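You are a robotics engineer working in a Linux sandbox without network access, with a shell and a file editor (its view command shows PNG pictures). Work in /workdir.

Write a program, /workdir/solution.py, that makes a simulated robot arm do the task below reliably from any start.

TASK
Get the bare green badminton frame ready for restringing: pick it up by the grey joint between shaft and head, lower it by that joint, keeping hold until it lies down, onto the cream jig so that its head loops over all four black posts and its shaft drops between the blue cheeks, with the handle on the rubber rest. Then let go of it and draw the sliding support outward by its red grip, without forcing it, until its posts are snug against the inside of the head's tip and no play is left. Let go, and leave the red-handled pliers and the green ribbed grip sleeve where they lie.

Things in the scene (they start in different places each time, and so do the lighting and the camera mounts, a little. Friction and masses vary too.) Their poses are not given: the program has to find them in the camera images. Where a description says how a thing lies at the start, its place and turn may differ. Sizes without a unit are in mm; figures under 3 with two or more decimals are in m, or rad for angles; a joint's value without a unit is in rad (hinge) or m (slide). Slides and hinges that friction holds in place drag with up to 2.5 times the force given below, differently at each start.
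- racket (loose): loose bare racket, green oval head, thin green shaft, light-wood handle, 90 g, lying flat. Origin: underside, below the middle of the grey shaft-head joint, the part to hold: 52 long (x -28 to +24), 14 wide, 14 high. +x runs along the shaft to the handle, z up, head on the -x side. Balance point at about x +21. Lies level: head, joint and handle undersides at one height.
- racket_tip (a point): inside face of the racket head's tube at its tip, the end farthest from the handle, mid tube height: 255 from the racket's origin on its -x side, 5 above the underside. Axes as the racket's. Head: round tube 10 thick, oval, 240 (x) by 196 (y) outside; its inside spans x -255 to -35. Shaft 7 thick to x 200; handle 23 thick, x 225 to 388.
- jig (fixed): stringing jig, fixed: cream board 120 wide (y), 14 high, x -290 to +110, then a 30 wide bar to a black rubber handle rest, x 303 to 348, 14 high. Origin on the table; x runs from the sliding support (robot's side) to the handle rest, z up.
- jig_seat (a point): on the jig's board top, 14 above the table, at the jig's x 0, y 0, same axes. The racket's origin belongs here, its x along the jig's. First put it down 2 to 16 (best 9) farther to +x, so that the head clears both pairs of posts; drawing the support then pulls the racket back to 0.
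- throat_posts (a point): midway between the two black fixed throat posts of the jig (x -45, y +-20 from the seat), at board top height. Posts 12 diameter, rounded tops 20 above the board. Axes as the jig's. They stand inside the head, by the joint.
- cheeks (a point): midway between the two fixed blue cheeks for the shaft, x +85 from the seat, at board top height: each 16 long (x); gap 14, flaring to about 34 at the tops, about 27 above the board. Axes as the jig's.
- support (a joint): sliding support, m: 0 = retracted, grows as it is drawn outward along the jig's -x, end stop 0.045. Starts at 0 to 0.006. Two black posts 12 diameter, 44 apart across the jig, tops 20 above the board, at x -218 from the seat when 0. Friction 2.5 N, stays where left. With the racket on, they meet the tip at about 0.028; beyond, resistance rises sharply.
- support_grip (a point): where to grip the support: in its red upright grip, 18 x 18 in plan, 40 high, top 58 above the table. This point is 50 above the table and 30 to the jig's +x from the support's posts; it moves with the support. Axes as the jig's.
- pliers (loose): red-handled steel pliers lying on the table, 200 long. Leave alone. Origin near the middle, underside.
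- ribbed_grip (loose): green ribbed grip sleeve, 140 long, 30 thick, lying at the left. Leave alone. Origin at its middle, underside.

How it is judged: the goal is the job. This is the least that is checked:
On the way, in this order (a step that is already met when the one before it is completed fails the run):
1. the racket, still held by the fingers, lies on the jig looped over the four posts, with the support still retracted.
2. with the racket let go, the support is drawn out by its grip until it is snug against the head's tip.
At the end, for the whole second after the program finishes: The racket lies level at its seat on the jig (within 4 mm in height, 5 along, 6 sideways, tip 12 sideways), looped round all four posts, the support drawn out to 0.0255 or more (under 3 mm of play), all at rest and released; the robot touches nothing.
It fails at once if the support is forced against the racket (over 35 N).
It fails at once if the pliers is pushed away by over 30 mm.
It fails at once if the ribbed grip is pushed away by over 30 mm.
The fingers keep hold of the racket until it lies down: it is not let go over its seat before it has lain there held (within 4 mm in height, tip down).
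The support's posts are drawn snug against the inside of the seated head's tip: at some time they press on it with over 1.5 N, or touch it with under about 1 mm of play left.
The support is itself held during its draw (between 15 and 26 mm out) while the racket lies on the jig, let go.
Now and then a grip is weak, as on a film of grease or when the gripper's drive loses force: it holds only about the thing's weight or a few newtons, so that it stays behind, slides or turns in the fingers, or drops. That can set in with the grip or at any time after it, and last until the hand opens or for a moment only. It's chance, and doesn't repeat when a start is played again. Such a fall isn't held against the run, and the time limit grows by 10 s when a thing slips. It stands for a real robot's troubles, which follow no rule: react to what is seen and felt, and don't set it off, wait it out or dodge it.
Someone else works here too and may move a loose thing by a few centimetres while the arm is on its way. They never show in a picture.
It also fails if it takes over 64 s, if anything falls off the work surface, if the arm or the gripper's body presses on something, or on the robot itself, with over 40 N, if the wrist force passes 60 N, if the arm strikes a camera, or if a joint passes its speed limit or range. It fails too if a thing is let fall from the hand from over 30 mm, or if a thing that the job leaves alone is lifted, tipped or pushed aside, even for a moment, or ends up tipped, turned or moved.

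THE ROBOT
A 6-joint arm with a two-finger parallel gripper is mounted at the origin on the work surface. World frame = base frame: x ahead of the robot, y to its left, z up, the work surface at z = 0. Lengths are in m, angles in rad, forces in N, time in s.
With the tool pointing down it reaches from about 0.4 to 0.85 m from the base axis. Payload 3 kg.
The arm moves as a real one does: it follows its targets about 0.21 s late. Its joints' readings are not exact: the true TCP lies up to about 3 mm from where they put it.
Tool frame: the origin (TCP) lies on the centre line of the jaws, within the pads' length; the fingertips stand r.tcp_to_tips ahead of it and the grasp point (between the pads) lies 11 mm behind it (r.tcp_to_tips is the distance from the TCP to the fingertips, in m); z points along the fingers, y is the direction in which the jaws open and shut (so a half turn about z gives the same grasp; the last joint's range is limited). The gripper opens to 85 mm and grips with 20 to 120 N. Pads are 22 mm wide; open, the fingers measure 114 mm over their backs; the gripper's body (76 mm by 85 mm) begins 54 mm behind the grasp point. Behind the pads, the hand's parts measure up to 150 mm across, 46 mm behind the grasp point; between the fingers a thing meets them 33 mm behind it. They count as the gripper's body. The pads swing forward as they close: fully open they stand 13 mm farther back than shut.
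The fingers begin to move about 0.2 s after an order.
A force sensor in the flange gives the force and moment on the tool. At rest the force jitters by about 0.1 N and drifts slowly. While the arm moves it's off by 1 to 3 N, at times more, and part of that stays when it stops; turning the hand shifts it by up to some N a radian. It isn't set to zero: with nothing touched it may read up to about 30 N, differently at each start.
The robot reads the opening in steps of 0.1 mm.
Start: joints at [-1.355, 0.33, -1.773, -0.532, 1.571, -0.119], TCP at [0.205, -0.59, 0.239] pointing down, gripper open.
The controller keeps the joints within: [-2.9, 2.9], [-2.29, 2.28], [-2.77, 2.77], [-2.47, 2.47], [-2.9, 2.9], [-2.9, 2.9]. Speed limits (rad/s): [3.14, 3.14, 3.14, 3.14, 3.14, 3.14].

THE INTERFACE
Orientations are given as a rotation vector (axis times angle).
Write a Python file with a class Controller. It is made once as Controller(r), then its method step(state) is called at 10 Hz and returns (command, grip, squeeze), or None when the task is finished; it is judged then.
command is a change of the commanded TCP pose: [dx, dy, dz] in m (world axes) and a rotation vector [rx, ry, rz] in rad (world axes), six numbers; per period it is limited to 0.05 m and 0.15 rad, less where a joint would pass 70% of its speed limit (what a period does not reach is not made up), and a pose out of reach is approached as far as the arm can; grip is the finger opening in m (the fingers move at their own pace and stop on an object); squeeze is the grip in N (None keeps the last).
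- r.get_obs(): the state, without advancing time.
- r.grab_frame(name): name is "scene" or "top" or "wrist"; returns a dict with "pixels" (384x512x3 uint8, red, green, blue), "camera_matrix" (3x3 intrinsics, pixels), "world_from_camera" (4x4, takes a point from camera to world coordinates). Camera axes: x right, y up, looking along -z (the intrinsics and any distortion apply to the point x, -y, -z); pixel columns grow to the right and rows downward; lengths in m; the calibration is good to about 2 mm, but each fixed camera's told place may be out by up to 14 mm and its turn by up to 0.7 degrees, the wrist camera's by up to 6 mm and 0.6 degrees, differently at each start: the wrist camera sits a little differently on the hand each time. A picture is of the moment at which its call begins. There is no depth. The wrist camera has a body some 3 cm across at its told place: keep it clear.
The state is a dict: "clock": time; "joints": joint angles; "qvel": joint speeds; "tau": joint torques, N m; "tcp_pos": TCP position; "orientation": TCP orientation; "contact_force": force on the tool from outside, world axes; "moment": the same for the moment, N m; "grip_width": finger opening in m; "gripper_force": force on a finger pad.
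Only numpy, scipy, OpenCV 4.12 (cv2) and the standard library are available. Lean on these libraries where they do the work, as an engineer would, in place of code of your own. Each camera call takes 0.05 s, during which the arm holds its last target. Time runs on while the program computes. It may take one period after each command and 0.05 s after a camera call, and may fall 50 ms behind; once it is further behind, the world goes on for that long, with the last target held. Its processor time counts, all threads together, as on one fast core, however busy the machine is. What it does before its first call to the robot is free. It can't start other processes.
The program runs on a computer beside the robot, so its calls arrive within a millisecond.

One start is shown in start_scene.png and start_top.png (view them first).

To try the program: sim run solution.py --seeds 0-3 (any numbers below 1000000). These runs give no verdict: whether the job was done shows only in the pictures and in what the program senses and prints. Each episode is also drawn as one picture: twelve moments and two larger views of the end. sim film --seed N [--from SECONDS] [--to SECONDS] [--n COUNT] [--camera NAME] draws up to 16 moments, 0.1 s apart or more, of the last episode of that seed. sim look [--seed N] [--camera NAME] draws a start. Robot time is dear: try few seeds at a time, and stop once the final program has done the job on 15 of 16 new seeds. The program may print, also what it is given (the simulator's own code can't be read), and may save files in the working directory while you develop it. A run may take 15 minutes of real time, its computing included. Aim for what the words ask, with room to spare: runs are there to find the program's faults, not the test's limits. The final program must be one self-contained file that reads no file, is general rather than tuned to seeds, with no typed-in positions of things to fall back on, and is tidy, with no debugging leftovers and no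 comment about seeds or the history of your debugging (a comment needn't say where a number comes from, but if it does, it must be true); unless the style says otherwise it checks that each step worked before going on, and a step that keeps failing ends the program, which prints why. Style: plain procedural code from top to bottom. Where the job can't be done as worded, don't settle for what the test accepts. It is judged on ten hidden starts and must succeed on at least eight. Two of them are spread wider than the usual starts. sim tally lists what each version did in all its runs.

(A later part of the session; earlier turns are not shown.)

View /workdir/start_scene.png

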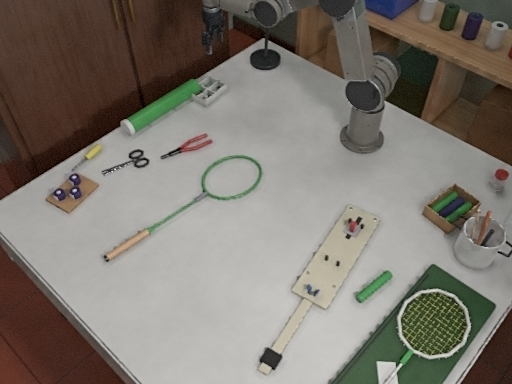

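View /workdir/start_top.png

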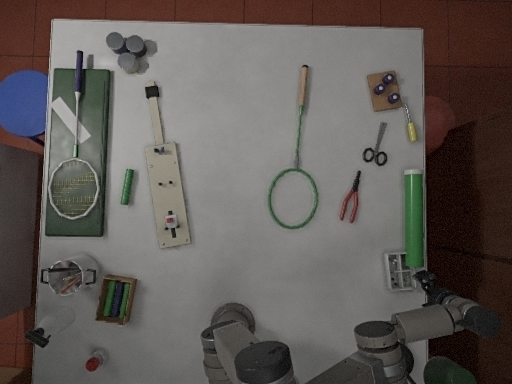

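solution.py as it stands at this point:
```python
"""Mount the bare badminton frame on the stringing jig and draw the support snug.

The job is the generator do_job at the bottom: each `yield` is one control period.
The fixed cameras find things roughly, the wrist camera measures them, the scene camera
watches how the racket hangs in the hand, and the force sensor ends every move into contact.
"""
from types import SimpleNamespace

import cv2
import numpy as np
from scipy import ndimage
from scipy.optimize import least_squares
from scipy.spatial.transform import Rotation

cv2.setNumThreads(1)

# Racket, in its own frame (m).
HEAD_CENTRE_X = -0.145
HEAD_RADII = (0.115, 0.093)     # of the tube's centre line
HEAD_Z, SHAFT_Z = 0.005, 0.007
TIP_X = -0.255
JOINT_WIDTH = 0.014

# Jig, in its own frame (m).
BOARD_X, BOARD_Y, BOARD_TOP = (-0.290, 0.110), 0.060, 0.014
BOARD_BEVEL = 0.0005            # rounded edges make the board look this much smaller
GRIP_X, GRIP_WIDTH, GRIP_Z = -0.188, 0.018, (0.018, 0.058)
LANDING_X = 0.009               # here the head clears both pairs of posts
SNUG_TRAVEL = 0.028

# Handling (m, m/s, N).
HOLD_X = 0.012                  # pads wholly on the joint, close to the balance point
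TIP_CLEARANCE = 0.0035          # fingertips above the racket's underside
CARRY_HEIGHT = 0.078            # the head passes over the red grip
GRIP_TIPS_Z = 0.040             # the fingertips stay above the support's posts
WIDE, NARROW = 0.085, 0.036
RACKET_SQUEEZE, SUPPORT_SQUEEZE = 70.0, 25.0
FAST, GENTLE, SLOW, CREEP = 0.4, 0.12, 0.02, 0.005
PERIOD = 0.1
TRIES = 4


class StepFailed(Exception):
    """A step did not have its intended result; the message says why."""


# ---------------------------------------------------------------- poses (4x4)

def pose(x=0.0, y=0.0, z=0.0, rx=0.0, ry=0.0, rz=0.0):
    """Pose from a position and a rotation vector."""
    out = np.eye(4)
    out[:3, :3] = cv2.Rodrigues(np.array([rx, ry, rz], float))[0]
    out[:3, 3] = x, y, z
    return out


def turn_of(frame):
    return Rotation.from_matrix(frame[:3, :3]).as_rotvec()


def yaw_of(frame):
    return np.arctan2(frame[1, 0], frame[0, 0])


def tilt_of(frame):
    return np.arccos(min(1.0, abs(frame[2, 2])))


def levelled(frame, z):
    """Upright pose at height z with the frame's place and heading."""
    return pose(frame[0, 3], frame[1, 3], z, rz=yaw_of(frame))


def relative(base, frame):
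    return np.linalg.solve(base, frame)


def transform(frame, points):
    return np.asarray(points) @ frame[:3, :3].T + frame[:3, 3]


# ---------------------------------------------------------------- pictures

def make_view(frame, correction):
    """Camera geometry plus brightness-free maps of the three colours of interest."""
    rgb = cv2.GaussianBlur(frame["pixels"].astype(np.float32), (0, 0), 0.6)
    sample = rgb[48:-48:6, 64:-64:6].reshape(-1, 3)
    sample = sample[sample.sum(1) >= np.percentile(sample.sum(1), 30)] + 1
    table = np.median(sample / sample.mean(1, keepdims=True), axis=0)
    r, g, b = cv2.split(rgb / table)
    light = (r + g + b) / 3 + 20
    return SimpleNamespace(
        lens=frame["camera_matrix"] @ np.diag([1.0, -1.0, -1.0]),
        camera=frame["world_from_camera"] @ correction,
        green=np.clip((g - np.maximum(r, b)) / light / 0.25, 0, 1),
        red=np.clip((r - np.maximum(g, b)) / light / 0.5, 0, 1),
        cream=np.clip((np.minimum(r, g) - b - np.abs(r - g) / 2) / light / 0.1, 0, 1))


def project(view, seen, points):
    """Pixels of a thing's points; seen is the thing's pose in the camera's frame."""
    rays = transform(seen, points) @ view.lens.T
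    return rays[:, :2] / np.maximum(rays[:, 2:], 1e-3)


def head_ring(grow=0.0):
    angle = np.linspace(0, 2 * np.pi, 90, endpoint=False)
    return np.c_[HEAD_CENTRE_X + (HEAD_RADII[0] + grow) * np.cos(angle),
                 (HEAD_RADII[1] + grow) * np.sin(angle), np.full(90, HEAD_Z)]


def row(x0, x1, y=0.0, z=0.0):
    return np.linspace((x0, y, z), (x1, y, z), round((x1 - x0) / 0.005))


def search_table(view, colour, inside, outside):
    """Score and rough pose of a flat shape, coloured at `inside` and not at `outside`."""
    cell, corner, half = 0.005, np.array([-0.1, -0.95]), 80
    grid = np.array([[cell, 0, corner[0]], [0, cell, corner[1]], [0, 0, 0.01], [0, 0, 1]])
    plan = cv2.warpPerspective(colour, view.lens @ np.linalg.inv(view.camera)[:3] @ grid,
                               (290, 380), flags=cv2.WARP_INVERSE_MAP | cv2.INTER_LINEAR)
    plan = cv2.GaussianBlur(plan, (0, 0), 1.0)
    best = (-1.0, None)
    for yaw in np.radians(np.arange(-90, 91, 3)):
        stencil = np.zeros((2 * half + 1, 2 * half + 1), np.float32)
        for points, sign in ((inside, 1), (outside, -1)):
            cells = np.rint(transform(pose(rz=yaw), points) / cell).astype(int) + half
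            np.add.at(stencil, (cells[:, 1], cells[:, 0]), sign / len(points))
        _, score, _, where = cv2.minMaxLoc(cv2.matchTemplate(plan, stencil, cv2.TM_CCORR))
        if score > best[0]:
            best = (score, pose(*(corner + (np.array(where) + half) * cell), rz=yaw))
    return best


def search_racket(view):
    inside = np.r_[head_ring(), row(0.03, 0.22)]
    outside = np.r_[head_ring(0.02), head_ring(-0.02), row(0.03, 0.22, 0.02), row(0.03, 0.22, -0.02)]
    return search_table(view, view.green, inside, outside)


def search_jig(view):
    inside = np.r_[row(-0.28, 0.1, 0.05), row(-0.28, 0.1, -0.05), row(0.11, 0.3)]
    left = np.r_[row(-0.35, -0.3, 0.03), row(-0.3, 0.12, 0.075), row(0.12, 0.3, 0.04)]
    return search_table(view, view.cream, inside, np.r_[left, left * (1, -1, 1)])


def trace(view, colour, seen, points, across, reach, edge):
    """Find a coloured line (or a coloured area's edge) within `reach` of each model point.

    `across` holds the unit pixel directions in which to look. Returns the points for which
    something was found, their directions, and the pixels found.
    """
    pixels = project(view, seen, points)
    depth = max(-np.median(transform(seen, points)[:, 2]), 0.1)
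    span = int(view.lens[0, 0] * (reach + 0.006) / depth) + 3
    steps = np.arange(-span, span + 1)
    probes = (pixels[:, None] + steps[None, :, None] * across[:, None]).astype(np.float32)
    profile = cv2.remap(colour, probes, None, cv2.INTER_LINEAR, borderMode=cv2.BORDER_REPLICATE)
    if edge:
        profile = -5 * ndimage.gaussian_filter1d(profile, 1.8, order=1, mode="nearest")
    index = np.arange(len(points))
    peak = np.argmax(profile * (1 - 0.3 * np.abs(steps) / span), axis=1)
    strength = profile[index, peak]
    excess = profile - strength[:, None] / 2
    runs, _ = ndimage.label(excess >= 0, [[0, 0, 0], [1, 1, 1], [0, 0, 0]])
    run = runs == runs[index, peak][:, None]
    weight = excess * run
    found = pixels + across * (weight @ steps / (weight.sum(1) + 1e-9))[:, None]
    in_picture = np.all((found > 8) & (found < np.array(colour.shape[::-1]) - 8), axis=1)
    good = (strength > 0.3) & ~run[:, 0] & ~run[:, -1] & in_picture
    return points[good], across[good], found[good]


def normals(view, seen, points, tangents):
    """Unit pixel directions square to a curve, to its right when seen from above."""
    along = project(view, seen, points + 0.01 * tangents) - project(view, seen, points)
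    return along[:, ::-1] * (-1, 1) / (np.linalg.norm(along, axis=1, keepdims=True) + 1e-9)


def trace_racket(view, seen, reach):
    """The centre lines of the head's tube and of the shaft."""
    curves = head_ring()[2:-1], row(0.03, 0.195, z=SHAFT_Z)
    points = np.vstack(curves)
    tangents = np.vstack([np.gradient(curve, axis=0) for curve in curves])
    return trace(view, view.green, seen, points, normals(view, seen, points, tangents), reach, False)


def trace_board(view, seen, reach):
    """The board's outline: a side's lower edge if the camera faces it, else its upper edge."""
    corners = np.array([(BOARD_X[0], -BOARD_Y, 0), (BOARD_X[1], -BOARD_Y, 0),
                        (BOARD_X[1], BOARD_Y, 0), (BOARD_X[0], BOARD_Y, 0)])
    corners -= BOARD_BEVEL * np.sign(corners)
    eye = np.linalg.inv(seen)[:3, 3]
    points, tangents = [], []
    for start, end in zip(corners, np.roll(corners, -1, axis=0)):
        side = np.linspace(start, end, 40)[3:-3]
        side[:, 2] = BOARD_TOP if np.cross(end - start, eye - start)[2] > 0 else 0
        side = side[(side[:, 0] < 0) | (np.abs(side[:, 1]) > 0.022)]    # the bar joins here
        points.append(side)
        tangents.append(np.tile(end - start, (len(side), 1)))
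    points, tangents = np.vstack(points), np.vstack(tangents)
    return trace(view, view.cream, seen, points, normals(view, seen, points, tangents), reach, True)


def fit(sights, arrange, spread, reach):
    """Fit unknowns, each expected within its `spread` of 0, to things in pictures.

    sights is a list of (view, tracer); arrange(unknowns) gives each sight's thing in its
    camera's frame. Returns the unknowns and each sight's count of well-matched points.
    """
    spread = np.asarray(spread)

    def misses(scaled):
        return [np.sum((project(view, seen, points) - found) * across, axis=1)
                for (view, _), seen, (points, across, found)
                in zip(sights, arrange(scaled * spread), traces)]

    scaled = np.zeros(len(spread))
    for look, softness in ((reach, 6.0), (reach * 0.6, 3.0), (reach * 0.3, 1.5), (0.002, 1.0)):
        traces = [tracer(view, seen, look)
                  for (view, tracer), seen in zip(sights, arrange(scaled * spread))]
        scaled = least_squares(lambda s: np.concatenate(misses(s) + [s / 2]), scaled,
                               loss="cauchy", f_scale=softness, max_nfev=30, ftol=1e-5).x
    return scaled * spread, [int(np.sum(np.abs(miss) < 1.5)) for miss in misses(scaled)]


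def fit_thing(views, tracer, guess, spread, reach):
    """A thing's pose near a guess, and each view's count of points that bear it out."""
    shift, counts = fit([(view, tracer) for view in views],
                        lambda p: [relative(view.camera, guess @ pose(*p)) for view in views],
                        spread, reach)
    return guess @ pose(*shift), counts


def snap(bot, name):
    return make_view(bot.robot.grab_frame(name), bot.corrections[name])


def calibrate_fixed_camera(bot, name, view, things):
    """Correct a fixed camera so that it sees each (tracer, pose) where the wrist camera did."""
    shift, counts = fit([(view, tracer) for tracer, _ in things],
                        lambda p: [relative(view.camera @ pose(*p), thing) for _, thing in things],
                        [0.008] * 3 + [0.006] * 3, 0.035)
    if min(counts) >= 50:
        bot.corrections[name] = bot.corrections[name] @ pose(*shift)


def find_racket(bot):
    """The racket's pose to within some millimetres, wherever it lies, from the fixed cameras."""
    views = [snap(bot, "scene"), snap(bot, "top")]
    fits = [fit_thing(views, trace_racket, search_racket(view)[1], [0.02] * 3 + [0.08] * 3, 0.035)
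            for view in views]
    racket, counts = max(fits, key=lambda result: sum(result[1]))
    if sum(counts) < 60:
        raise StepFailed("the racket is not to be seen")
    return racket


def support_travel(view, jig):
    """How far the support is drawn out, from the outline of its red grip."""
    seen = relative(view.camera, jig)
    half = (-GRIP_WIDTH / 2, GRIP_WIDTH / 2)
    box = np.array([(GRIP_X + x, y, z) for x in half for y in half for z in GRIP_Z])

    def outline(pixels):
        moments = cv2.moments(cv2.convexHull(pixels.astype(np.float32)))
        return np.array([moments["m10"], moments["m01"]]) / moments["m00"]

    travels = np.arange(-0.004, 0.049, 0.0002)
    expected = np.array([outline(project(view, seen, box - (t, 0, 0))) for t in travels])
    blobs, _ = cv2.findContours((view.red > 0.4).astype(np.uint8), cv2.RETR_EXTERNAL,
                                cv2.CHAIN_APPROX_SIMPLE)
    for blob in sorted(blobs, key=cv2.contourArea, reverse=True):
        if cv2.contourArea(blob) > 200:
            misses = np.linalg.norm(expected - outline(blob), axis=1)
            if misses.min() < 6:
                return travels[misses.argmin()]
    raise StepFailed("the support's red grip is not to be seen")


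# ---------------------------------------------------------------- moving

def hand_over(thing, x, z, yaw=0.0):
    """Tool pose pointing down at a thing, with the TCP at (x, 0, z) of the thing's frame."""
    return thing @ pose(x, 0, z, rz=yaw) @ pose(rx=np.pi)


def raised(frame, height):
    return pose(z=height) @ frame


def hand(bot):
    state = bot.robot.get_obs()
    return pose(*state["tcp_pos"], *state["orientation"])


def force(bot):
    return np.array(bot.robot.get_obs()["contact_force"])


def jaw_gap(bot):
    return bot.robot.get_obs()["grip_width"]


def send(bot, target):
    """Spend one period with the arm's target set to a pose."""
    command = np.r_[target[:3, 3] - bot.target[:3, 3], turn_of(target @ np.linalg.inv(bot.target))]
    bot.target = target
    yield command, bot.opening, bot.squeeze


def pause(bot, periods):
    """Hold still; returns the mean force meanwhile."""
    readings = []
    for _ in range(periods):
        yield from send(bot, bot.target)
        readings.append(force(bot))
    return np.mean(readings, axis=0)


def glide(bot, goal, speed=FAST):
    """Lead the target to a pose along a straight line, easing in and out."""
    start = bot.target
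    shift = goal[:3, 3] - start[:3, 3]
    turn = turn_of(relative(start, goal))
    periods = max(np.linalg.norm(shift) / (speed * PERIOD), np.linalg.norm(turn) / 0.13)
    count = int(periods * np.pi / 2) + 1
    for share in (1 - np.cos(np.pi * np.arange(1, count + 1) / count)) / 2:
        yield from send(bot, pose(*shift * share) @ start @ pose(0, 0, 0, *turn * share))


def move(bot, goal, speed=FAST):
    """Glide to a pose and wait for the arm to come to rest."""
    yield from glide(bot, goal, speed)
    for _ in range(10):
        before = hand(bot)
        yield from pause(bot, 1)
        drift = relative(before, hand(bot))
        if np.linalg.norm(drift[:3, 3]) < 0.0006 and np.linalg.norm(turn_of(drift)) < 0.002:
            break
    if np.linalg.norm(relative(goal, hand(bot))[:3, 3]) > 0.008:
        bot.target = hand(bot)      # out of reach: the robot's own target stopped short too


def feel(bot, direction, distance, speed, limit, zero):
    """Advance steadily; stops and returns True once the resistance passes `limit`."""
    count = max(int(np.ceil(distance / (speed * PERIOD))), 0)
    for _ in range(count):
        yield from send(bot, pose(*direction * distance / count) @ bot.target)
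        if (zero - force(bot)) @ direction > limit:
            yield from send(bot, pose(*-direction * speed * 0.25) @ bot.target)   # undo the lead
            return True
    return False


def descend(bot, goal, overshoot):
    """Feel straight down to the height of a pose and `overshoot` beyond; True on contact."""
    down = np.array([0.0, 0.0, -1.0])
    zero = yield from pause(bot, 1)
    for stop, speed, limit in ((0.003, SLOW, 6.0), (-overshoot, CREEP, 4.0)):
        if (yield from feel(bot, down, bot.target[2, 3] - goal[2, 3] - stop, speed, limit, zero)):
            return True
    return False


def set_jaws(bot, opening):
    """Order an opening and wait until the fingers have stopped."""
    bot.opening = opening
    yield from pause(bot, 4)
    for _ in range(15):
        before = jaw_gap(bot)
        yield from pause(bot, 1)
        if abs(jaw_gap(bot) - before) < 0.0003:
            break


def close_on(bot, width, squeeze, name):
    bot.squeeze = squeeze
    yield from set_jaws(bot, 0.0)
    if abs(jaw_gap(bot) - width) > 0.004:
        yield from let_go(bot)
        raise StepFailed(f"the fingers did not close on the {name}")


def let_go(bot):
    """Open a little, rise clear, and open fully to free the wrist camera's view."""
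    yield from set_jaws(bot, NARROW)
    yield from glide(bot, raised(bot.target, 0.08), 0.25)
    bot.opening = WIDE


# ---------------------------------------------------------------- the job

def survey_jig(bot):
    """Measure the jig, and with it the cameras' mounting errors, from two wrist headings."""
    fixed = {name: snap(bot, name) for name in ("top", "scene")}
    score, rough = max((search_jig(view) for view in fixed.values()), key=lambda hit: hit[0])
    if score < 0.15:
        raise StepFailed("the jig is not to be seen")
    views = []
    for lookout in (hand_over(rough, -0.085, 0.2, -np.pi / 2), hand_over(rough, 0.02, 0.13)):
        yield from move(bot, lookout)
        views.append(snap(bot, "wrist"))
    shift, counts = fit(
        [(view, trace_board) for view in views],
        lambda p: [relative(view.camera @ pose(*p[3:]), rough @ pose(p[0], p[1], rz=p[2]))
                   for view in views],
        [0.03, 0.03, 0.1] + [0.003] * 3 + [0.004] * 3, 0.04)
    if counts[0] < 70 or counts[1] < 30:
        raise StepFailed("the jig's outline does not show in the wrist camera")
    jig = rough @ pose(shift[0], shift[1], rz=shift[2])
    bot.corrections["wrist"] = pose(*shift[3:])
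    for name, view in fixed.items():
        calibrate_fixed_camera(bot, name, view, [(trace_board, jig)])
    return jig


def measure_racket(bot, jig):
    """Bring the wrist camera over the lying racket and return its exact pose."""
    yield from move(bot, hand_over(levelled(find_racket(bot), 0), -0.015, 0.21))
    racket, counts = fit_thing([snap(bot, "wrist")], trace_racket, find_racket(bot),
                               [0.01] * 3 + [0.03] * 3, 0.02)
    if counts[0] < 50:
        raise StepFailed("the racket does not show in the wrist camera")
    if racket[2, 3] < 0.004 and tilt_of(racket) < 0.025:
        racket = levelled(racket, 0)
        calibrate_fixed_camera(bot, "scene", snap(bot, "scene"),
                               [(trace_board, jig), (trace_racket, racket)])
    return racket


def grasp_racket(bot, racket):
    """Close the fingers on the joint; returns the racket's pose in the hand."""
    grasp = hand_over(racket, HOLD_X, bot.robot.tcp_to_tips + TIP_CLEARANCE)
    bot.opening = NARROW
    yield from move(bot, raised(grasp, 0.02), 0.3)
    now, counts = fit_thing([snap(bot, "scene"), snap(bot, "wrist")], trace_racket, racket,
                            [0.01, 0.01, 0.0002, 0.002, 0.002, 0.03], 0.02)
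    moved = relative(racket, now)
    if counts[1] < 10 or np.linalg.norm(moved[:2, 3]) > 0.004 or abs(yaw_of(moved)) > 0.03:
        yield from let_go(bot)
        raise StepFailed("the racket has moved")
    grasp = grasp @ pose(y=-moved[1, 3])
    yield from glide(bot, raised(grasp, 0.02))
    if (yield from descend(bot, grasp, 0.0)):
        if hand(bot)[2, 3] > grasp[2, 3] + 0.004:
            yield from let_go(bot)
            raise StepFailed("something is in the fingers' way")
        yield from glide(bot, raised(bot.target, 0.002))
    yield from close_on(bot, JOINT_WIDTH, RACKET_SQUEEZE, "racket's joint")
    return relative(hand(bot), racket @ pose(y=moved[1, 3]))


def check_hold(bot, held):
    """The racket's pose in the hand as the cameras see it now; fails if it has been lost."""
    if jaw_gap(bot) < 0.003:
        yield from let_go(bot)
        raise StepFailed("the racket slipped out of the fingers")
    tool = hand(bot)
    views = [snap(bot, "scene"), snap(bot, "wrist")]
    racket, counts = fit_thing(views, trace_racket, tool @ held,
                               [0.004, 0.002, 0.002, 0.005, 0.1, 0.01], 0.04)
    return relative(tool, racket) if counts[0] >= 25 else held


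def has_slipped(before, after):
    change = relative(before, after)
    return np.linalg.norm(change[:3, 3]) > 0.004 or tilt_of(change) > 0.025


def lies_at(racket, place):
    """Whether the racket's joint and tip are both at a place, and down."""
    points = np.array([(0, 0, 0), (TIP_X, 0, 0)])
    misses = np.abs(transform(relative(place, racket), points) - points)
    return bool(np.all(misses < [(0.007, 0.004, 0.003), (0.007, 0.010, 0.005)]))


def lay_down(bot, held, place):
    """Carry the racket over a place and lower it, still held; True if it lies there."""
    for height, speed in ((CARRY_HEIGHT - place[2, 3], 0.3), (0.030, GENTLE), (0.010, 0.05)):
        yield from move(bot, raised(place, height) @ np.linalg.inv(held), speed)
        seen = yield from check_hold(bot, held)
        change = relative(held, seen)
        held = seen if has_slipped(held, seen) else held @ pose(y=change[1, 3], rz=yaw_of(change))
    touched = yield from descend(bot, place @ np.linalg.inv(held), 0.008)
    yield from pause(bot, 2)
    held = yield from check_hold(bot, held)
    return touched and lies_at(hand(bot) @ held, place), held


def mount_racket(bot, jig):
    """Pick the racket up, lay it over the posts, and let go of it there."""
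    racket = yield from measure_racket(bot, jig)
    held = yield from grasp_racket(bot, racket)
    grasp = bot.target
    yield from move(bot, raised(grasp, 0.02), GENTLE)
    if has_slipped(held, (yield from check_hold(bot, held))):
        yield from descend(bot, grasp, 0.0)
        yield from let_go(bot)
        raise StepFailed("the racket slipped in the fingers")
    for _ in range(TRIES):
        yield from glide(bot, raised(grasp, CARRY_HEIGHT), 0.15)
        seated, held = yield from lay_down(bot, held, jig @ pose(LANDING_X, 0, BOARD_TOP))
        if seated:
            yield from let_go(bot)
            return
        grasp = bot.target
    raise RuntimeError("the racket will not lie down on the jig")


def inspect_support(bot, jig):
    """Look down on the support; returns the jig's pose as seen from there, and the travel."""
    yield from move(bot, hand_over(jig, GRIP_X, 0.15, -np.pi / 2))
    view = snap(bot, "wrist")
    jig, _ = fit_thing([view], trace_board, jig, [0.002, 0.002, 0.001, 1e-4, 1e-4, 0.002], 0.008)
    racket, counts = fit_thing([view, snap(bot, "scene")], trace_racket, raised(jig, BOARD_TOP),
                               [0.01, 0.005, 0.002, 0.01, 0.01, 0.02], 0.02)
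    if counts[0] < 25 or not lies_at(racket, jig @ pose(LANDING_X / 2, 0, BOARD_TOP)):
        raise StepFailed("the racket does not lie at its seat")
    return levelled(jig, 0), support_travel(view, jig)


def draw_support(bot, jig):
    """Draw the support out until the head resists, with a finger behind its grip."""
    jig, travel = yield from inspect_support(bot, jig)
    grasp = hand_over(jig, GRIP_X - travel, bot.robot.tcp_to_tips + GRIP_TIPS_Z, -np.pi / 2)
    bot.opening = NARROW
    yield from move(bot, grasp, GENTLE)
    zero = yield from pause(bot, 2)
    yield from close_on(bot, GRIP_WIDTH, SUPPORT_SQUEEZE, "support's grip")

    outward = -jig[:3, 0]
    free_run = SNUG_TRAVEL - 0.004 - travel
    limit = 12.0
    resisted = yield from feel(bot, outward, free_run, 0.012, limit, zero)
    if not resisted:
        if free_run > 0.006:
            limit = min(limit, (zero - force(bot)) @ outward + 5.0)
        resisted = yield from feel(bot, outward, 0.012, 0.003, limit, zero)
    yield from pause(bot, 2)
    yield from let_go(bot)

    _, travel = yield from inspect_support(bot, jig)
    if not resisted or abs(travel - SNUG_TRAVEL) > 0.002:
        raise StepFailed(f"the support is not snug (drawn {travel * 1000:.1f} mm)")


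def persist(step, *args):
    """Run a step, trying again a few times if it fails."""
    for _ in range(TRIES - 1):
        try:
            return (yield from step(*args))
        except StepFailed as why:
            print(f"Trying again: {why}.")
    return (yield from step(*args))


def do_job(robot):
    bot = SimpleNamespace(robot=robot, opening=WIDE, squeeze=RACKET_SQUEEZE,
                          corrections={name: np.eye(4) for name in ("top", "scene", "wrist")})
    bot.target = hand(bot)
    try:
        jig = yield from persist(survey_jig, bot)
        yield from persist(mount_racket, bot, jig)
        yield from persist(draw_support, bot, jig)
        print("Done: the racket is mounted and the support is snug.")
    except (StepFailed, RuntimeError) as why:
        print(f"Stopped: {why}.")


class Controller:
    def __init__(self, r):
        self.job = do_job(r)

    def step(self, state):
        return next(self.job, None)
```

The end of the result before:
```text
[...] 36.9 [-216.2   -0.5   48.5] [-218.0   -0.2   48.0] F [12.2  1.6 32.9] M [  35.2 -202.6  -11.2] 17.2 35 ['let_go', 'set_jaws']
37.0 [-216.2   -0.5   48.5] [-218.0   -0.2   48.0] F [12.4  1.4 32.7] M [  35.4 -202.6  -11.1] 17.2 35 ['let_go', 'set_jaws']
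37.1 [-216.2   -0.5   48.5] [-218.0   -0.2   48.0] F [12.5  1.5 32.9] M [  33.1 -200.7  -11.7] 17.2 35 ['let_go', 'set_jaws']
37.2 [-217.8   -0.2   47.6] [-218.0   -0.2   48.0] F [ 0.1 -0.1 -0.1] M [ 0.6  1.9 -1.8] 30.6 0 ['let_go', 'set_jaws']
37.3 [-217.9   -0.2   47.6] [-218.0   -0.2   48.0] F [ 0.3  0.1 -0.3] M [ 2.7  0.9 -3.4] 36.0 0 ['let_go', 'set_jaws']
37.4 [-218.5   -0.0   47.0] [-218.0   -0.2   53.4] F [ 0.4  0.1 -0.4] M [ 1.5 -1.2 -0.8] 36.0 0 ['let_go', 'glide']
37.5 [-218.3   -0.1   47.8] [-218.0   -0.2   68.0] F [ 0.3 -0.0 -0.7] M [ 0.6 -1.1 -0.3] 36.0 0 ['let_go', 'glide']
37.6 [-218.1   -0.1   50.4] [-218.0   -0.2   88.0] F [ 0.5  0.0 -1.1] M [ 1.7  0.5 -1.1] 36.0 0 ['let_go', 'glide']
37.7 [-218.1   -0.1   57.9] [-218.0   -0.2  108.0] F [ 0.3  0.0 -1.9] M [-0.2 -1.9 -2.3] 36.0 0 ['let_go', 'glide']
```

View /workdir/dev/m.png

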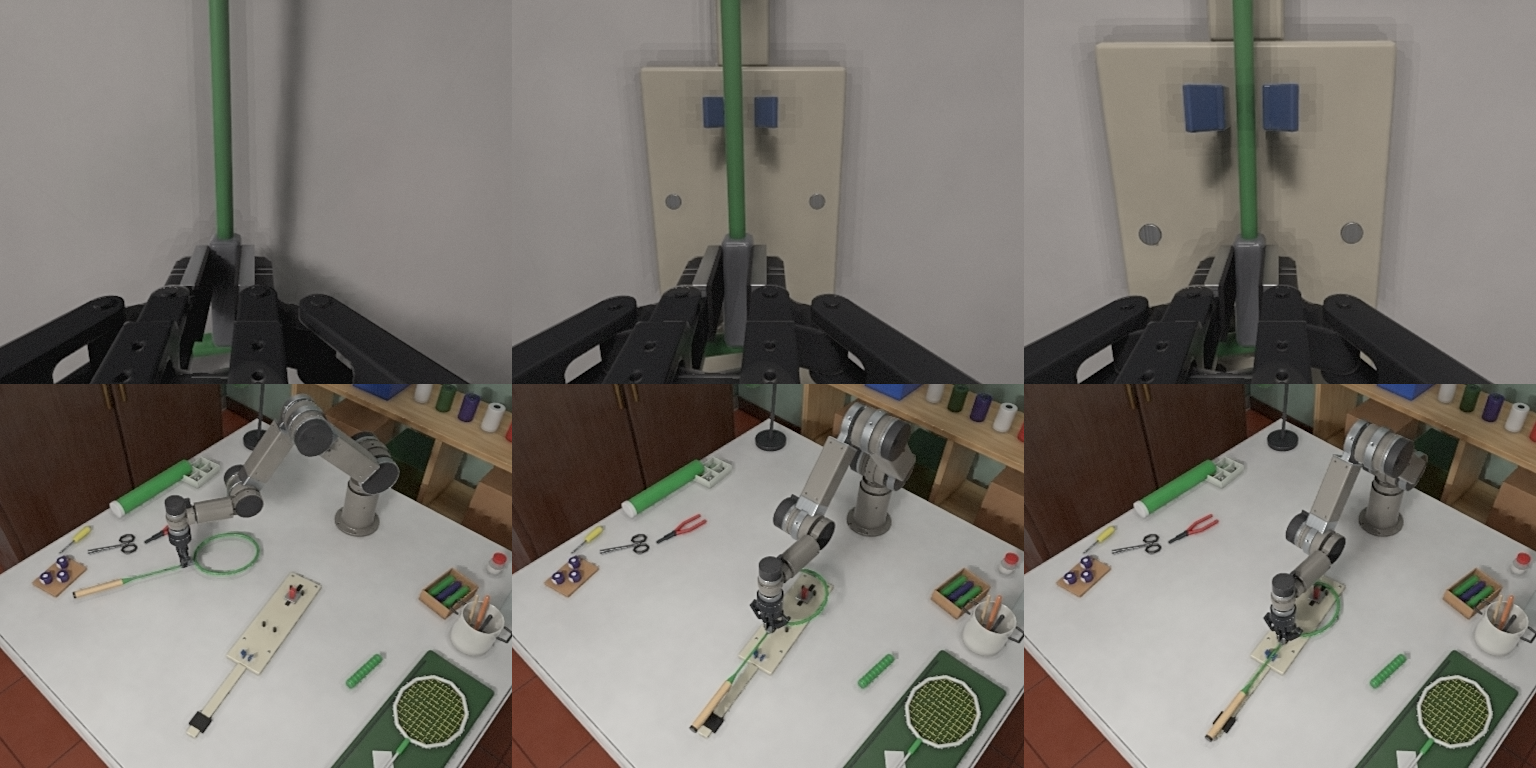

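```bash
cd /workdir; cat > dev/t3.py <<'E'
import sys,pickle;sys.path.insert(0,'.')
from solution import *
J,F,S=pickle.load(open('dev/log_650_100.pkl','rb'))
g=lambda n,t:min((f for f in F if f[1]==n),key=lambda f:abs(f[0]-t))
up=lambda a:cv2.resize(np.clip(a[...,::-1]*1.3,0,255).astype(np.uint8),(768,576),interpolation=cv2.INTER_CUBIC)
v=make_view(g('scene',21.2)[2],np.eye(4))
a=[up(g('wrist',17.3)[2]['pixels'][200:380,110:350]),up(g('wrist',10.7)[2]['pixels'][160:340,110:350]),up(g('scene',39)[2]['pixels'][200:350,160:360]),up(np.dstack([v.red,v.green,v.cream*.5])[200:350,160:360]*196)]
cv2.imwrite('dev/m.png',np.vstack([np.hstack(a[:2]),np.hstack(a[2:])]))
print(v.red[300:340,190:230].max(),g('scene',39)[2]['pixels'][320,200:220])
E
python3 dev/t3.py
```

View /workdir/dev/m.png

```text
0.3237285 [[192 190 185]
 [192 189 184]
 [193 188 181]
 [194 187 176]
 [188 177 163]
 [180 165 145]
 [177 157 132]
 [189 166 135]
 [198 173 138]
 [201 175 139]
 [199 173 136]
 [193 167 132]
 [187 163 130]
 [170 149 118]
 [144 126  99]
 [117 103  79]
 [114 103  84]
 [122 114  97]
 [130 124 111]
 [124 120 109]]
```

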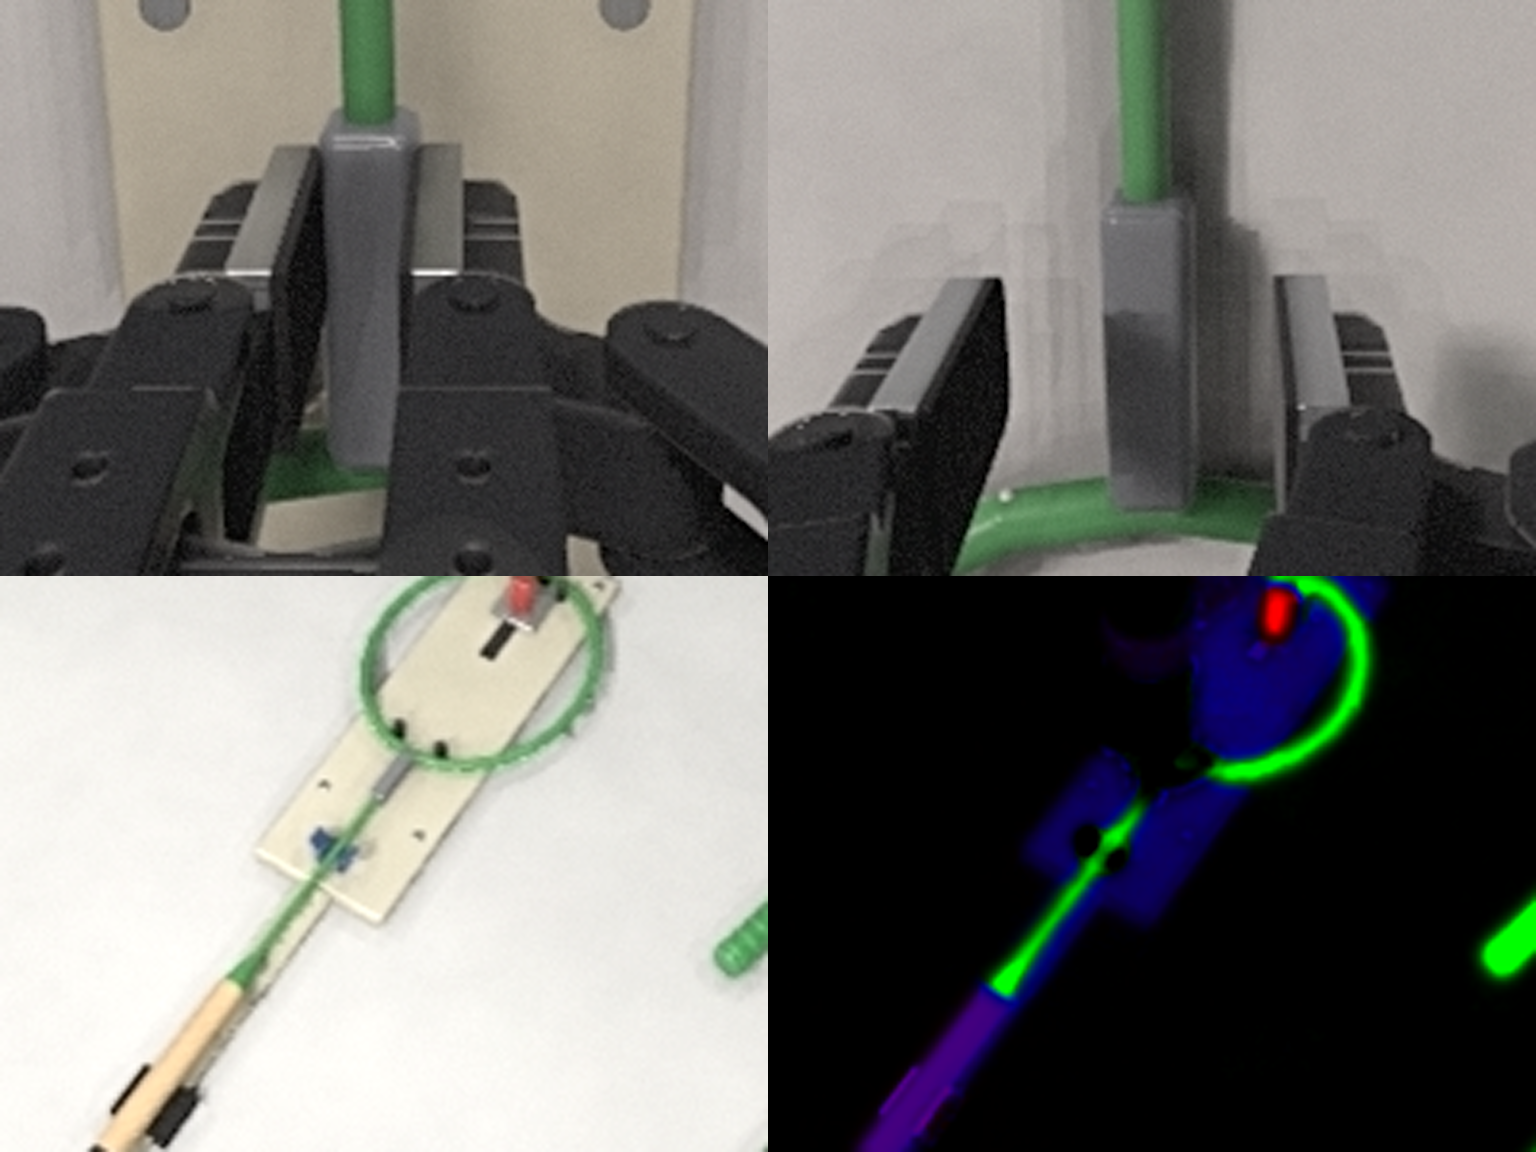

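```bash
cd /workdir; python3 - <<'E'
s=open('solution.py').read()
a=s.index('def trace_racket');b=s.index('def trace_board')
s=s[:a]+'''def trace_racket(view, seen, reach):
    """The centre lines of head, shaft and handle, and from close by the shaft's root."""
    traces = []
    for colour, curve in ((view.green, head_ring()[2:-1]),
                          (view.green, row(0.03, 0.195, z=SHAFT_Z)),
                          (view.wood, row(0.235, 0.375, z=HANDLE_Z))):
        across = normals(view, seen, curve, np.gradient(curve, axis=0))
        traces.append(trace(view, colour, seen, curve, across, reach, edge=False))
    eye = np.linalg.inv(seen)[:3, 3]
    if eye[0] > JOINT_END_X and np.linalg.norm(eye) < 0.25:
        root = np.linspace((0, -0.001, 0), (0, 0.001, 0), 10) + (JOINT_END_X, 0, SHAFT_Z + 0.003)
        across = normals(view, seen, root, np.array([0, -1, 0]))
        traces.append(trace(view, view.green, seen, root, across, reach, edge=True))
    return [np.vstack(part) for part in zip(*traces)]


'''+s[b:]
s=s.replace('HEAD_Z, SHAFT_Z = 0.005, 0.007','HEAD_Z, SHAFT_Z, HANDLE_Z = 0.005, 0.007, 0.0115').replace('JOINT_WIDTH = 0.014','JOINT_END_X, JOINT_WIDTH = 0.024, 0.014')
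s=s.replace("light = (r + g + b) / 3 + 20","light = cv2.GaussianBlur((r + g + b) / 3, (0, 0), 2.0) + 20")
s=s.replace("        red=np.clip((r - np.maximum(g, b)) / light / 0.5, 0, 1),\n","        wood=np.clip((r - np.maximum(g, b)) / light / 0.15, 0, 1),\n        red=(r - np.maximum(g, b)) / light > 0.25,\n")
s=s.replace("(view.red > 0.4).astype","view.red.astype").replace("the three colours","the colours")
s=s.replace("    return trace(view, view.cream, seen, points, normals(view, seen, points, tangents), reach, True)","    across = normals(view, seen, points, tangents)\n    return trace(view, view.cream, seen, points, across, reach, edge=True)")
open('solution.py','w').write(s)
E
cat > dev/t4.py <<'E'
import sys,pickle;sys.path.insert(0,'.')
import solution
from solution import *
np.set_printoptions(precision=2,suppress=True,linewidth=200)
six=lambda T:np.r_[T[:3,3]*1e3,np.degrees(turn_of(T))]
J,F,S=pickle.load(open('dev/log_650_100.pkl','rb'))
g=lambda n,t:min((f for f in F if f[1]==n),key=lambda f:abs(f[0]-t))
V=lambda n,t:make_view(*g(n,t)[2:])
def H(t):
    st=min(S,key=lambda s:abs(s[0]['clock']-t))[0];return pose(*st['tcp_pos'],*st['orientation'])
for sz in(.005,.007,.009,.0115):
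    solution.SHAFT_Z=sz;print(sz)
    R,n=fit_thing([V('wrist',8.9)],trace_racket,J@pose(-.116,-.375,rz=-.63),[.01]*3+[.03]*3,.02);print(six(R));R=levelled(R,0)
    bot=SimpleNamespace(corrections={'scene':np.eye(4)})
    calibrate_fixed_camera(bot,'scene',make_view(g('scene',9.2)[2],np.eye(4)),[(trace_board,J),(trace_racket,R)]);C=bot.corrections['scene'];print(six(C))
    v=make_view(g('scene',9.2)[2],C);seen=relative(v.camera,R);p,a,f=trace_racket(v,seen,.002);m=((project(v,seen,p)-f)*a).sum(1)
    print([(m[k].mean().round(2),m[k].std().round(2)) for k in(p[:,0]<0,(p[:,0]>0)&(p[:,0]<.2),p[:,0]>.2)])
    held=relative(H(13.0),R)
    for t in(13.8,17.2,18.3,19.4,21.1,22.8,23.9,25,26.4):
        G=H(t)@held
        T,n=fit_thing([make_view(g('scene',t)[2],C),V('wrist',t)],trace_racket,G,[0.004, 0.002, 0.002, 0.005, 0.1, 0.01],.04);print(t,six(relative(G,T)),n)
E
python3 dev/t4.py
```

```text
0.005
[ 604.88 -289.32   -1.29   -0.03    0.41  -25.62]
[-4.31 -3.63  4.02  0.57 -0.28 -0.11]
[(np.float64(0.26), np.float64(0.16)), (np.float64(-0.61), np.float64(0.25)), (np.float64(0.21), np.float64(0.09))]
13.8 [ 0.99  0.1   1.03  0.52 -0.24  0.26] [148, 27]
17.2 [ 2.04 -0.62  2.33 -0.08 -1.03  0.43] [105, 26]
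18.3 [ 1.83 -0.68  2.21 -0.08 -0.77  0.35] [94, 26]
19.4 [ 2.23 -0.59  1.98  0.09 -1.01  0.31] [92, 27]
21.1 [ 2.66 -0.6   2.86  0.09 -1.68  0.22] [88, 26]
22.8 [ 2.18 -0.65  2.6  -0.12 -1.01  0.32] [94, 26]
23.9 [ 2.08 -0.66  2.82 -0.08 -0.8   0.29] [90, 26]
25 [ 2.14 -0.59  1.77  0.06 -1.02  0.29] [97, 27]
26.4 [ 2.63 -0.61  2.81  0.12 -1.63  0.25] [90, 26]
0.007
[ 604.87 -289.35   -1.29   -0.04    0.41  -25.63]
[-3.14 -4.04  4.3   0.59 -0.24 -0.14]
[(np.float64(0.25), np.float64(0.14)), (np.float64(-0.3), np.float64(0.26)), (np.float64(0.12), np.float64(0.08))]
13.8 [ 1.71  0.04  0.9   0.53 -0.18  0.23] [148, 26]
17.2 [ 2.5  -0.56  1.57  0.07 -0.78  0.36] [105, 26]
18.3 [ 2.24 -0.64  1.37  0.03 -0.5   0.31] [96, 27]
19.4 [ 2.76 -0.6   1.57  0.29 -0.65  0.3 ] [97, 27]
21.1 [ 2.98 -0.6   1.83  0.2  -1.32  0.22] [93, 26]
22.8 [ 2.51 -0.59  1.57  0.01 -0.73  0.28] [97, 27]
23.9 [ 2.44 -0.64  1.9   0.02 -0.51  0.27] [93, 26]
25 [ 2.79 -0.6   1.63  0.25 -0.68  0.26] [97, 27]
26.4 [ 2.96 -0.59  1.78  0.25 -1.3   0.25] [96, 26]
0.009
[ 604.86 -289.38   -1.27   -0.05    0.41  -25.65]
[-1.7  -3.93  4.93  0.59 -0.2  -0.19]
[(np.float64(0.24), np.float64(0.14)), (np.float64(-0.02), np.float64(0.26)), (np.float64(-0.01), np.float64(0.09))]
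13.8 [ 2.44  0.01  0.79  0.49 -0.1   0.16] [148, 26]
17.2 [ 2.96 -0.49  0.88  0.22 -0.52  0.3 ] [107, 27]
18.3 [ 2.81 -0.66  1.07  0.17 -0.18  0.29] [98, 27]
19.4 [ 3.18 -0.37  0.74  1.46 -0.46  0.25] [97, 27]
21.1 [ 3.44 -0.56  1.12  0.41 -1.05  0.19] [97, 26]
22.8 [ 3.03 -0.55  1.14  0.18 -0.42  0.23] [98, 27]
23.9 [ 2.86 -0.62  1.16  0.1  -0.23  0.24] [96, 27]
25 [ 3.28 -0.51  1.03  0.75 -0.44  0.21] [97, 27]
26.4 [ 3.42 -0.51  1.04  0.61 -1.06  0.2 ] [98, 26]
0.0115
[ 604.84 -289.42   -1.29   -0.06    0.42  -25.67]
[-0.09 -3.06  5.94  0.57 -0.14 -0.25]
[(np.float64(0.22), np.float64(0.16)), (np.float64(0.32), np.float64(0.27)), (np.float64(-0.19), np.float64(0.11))]
13.8 [ 3.36 -0.04  0.66  0.39  0.    0.08] [148, 26]
17.2 [ 3.72 -0.2   0.53  1.49 -0.27  0.2 ] [100, 27]
18.3 [ 3.47 -0.66  0.58  0.33  0.2   0.26] [94, 27]
19.4 [ 3.67  0.02 -0.44  2.71 -0.29  0.17] [97, 26]
21.1 [ 3.94 -0.05 -0.08  2.52 -0.87  0.12] [97, 26]
22.8 [ 3.68 -0.51  0.63  0.43 -0.02  0.18] [96, 27]
23.9 [ 3.62 -0.66  0.98  0.27  0.19  0.22] [92, 27]
25 [ 3.73  0.06 -0.27  2.99 -0.31  0.13] [98, 26]
26.4 [ 3.9   0.09 -0.26  3.01 -0.92  0.14] [98, 26]
```

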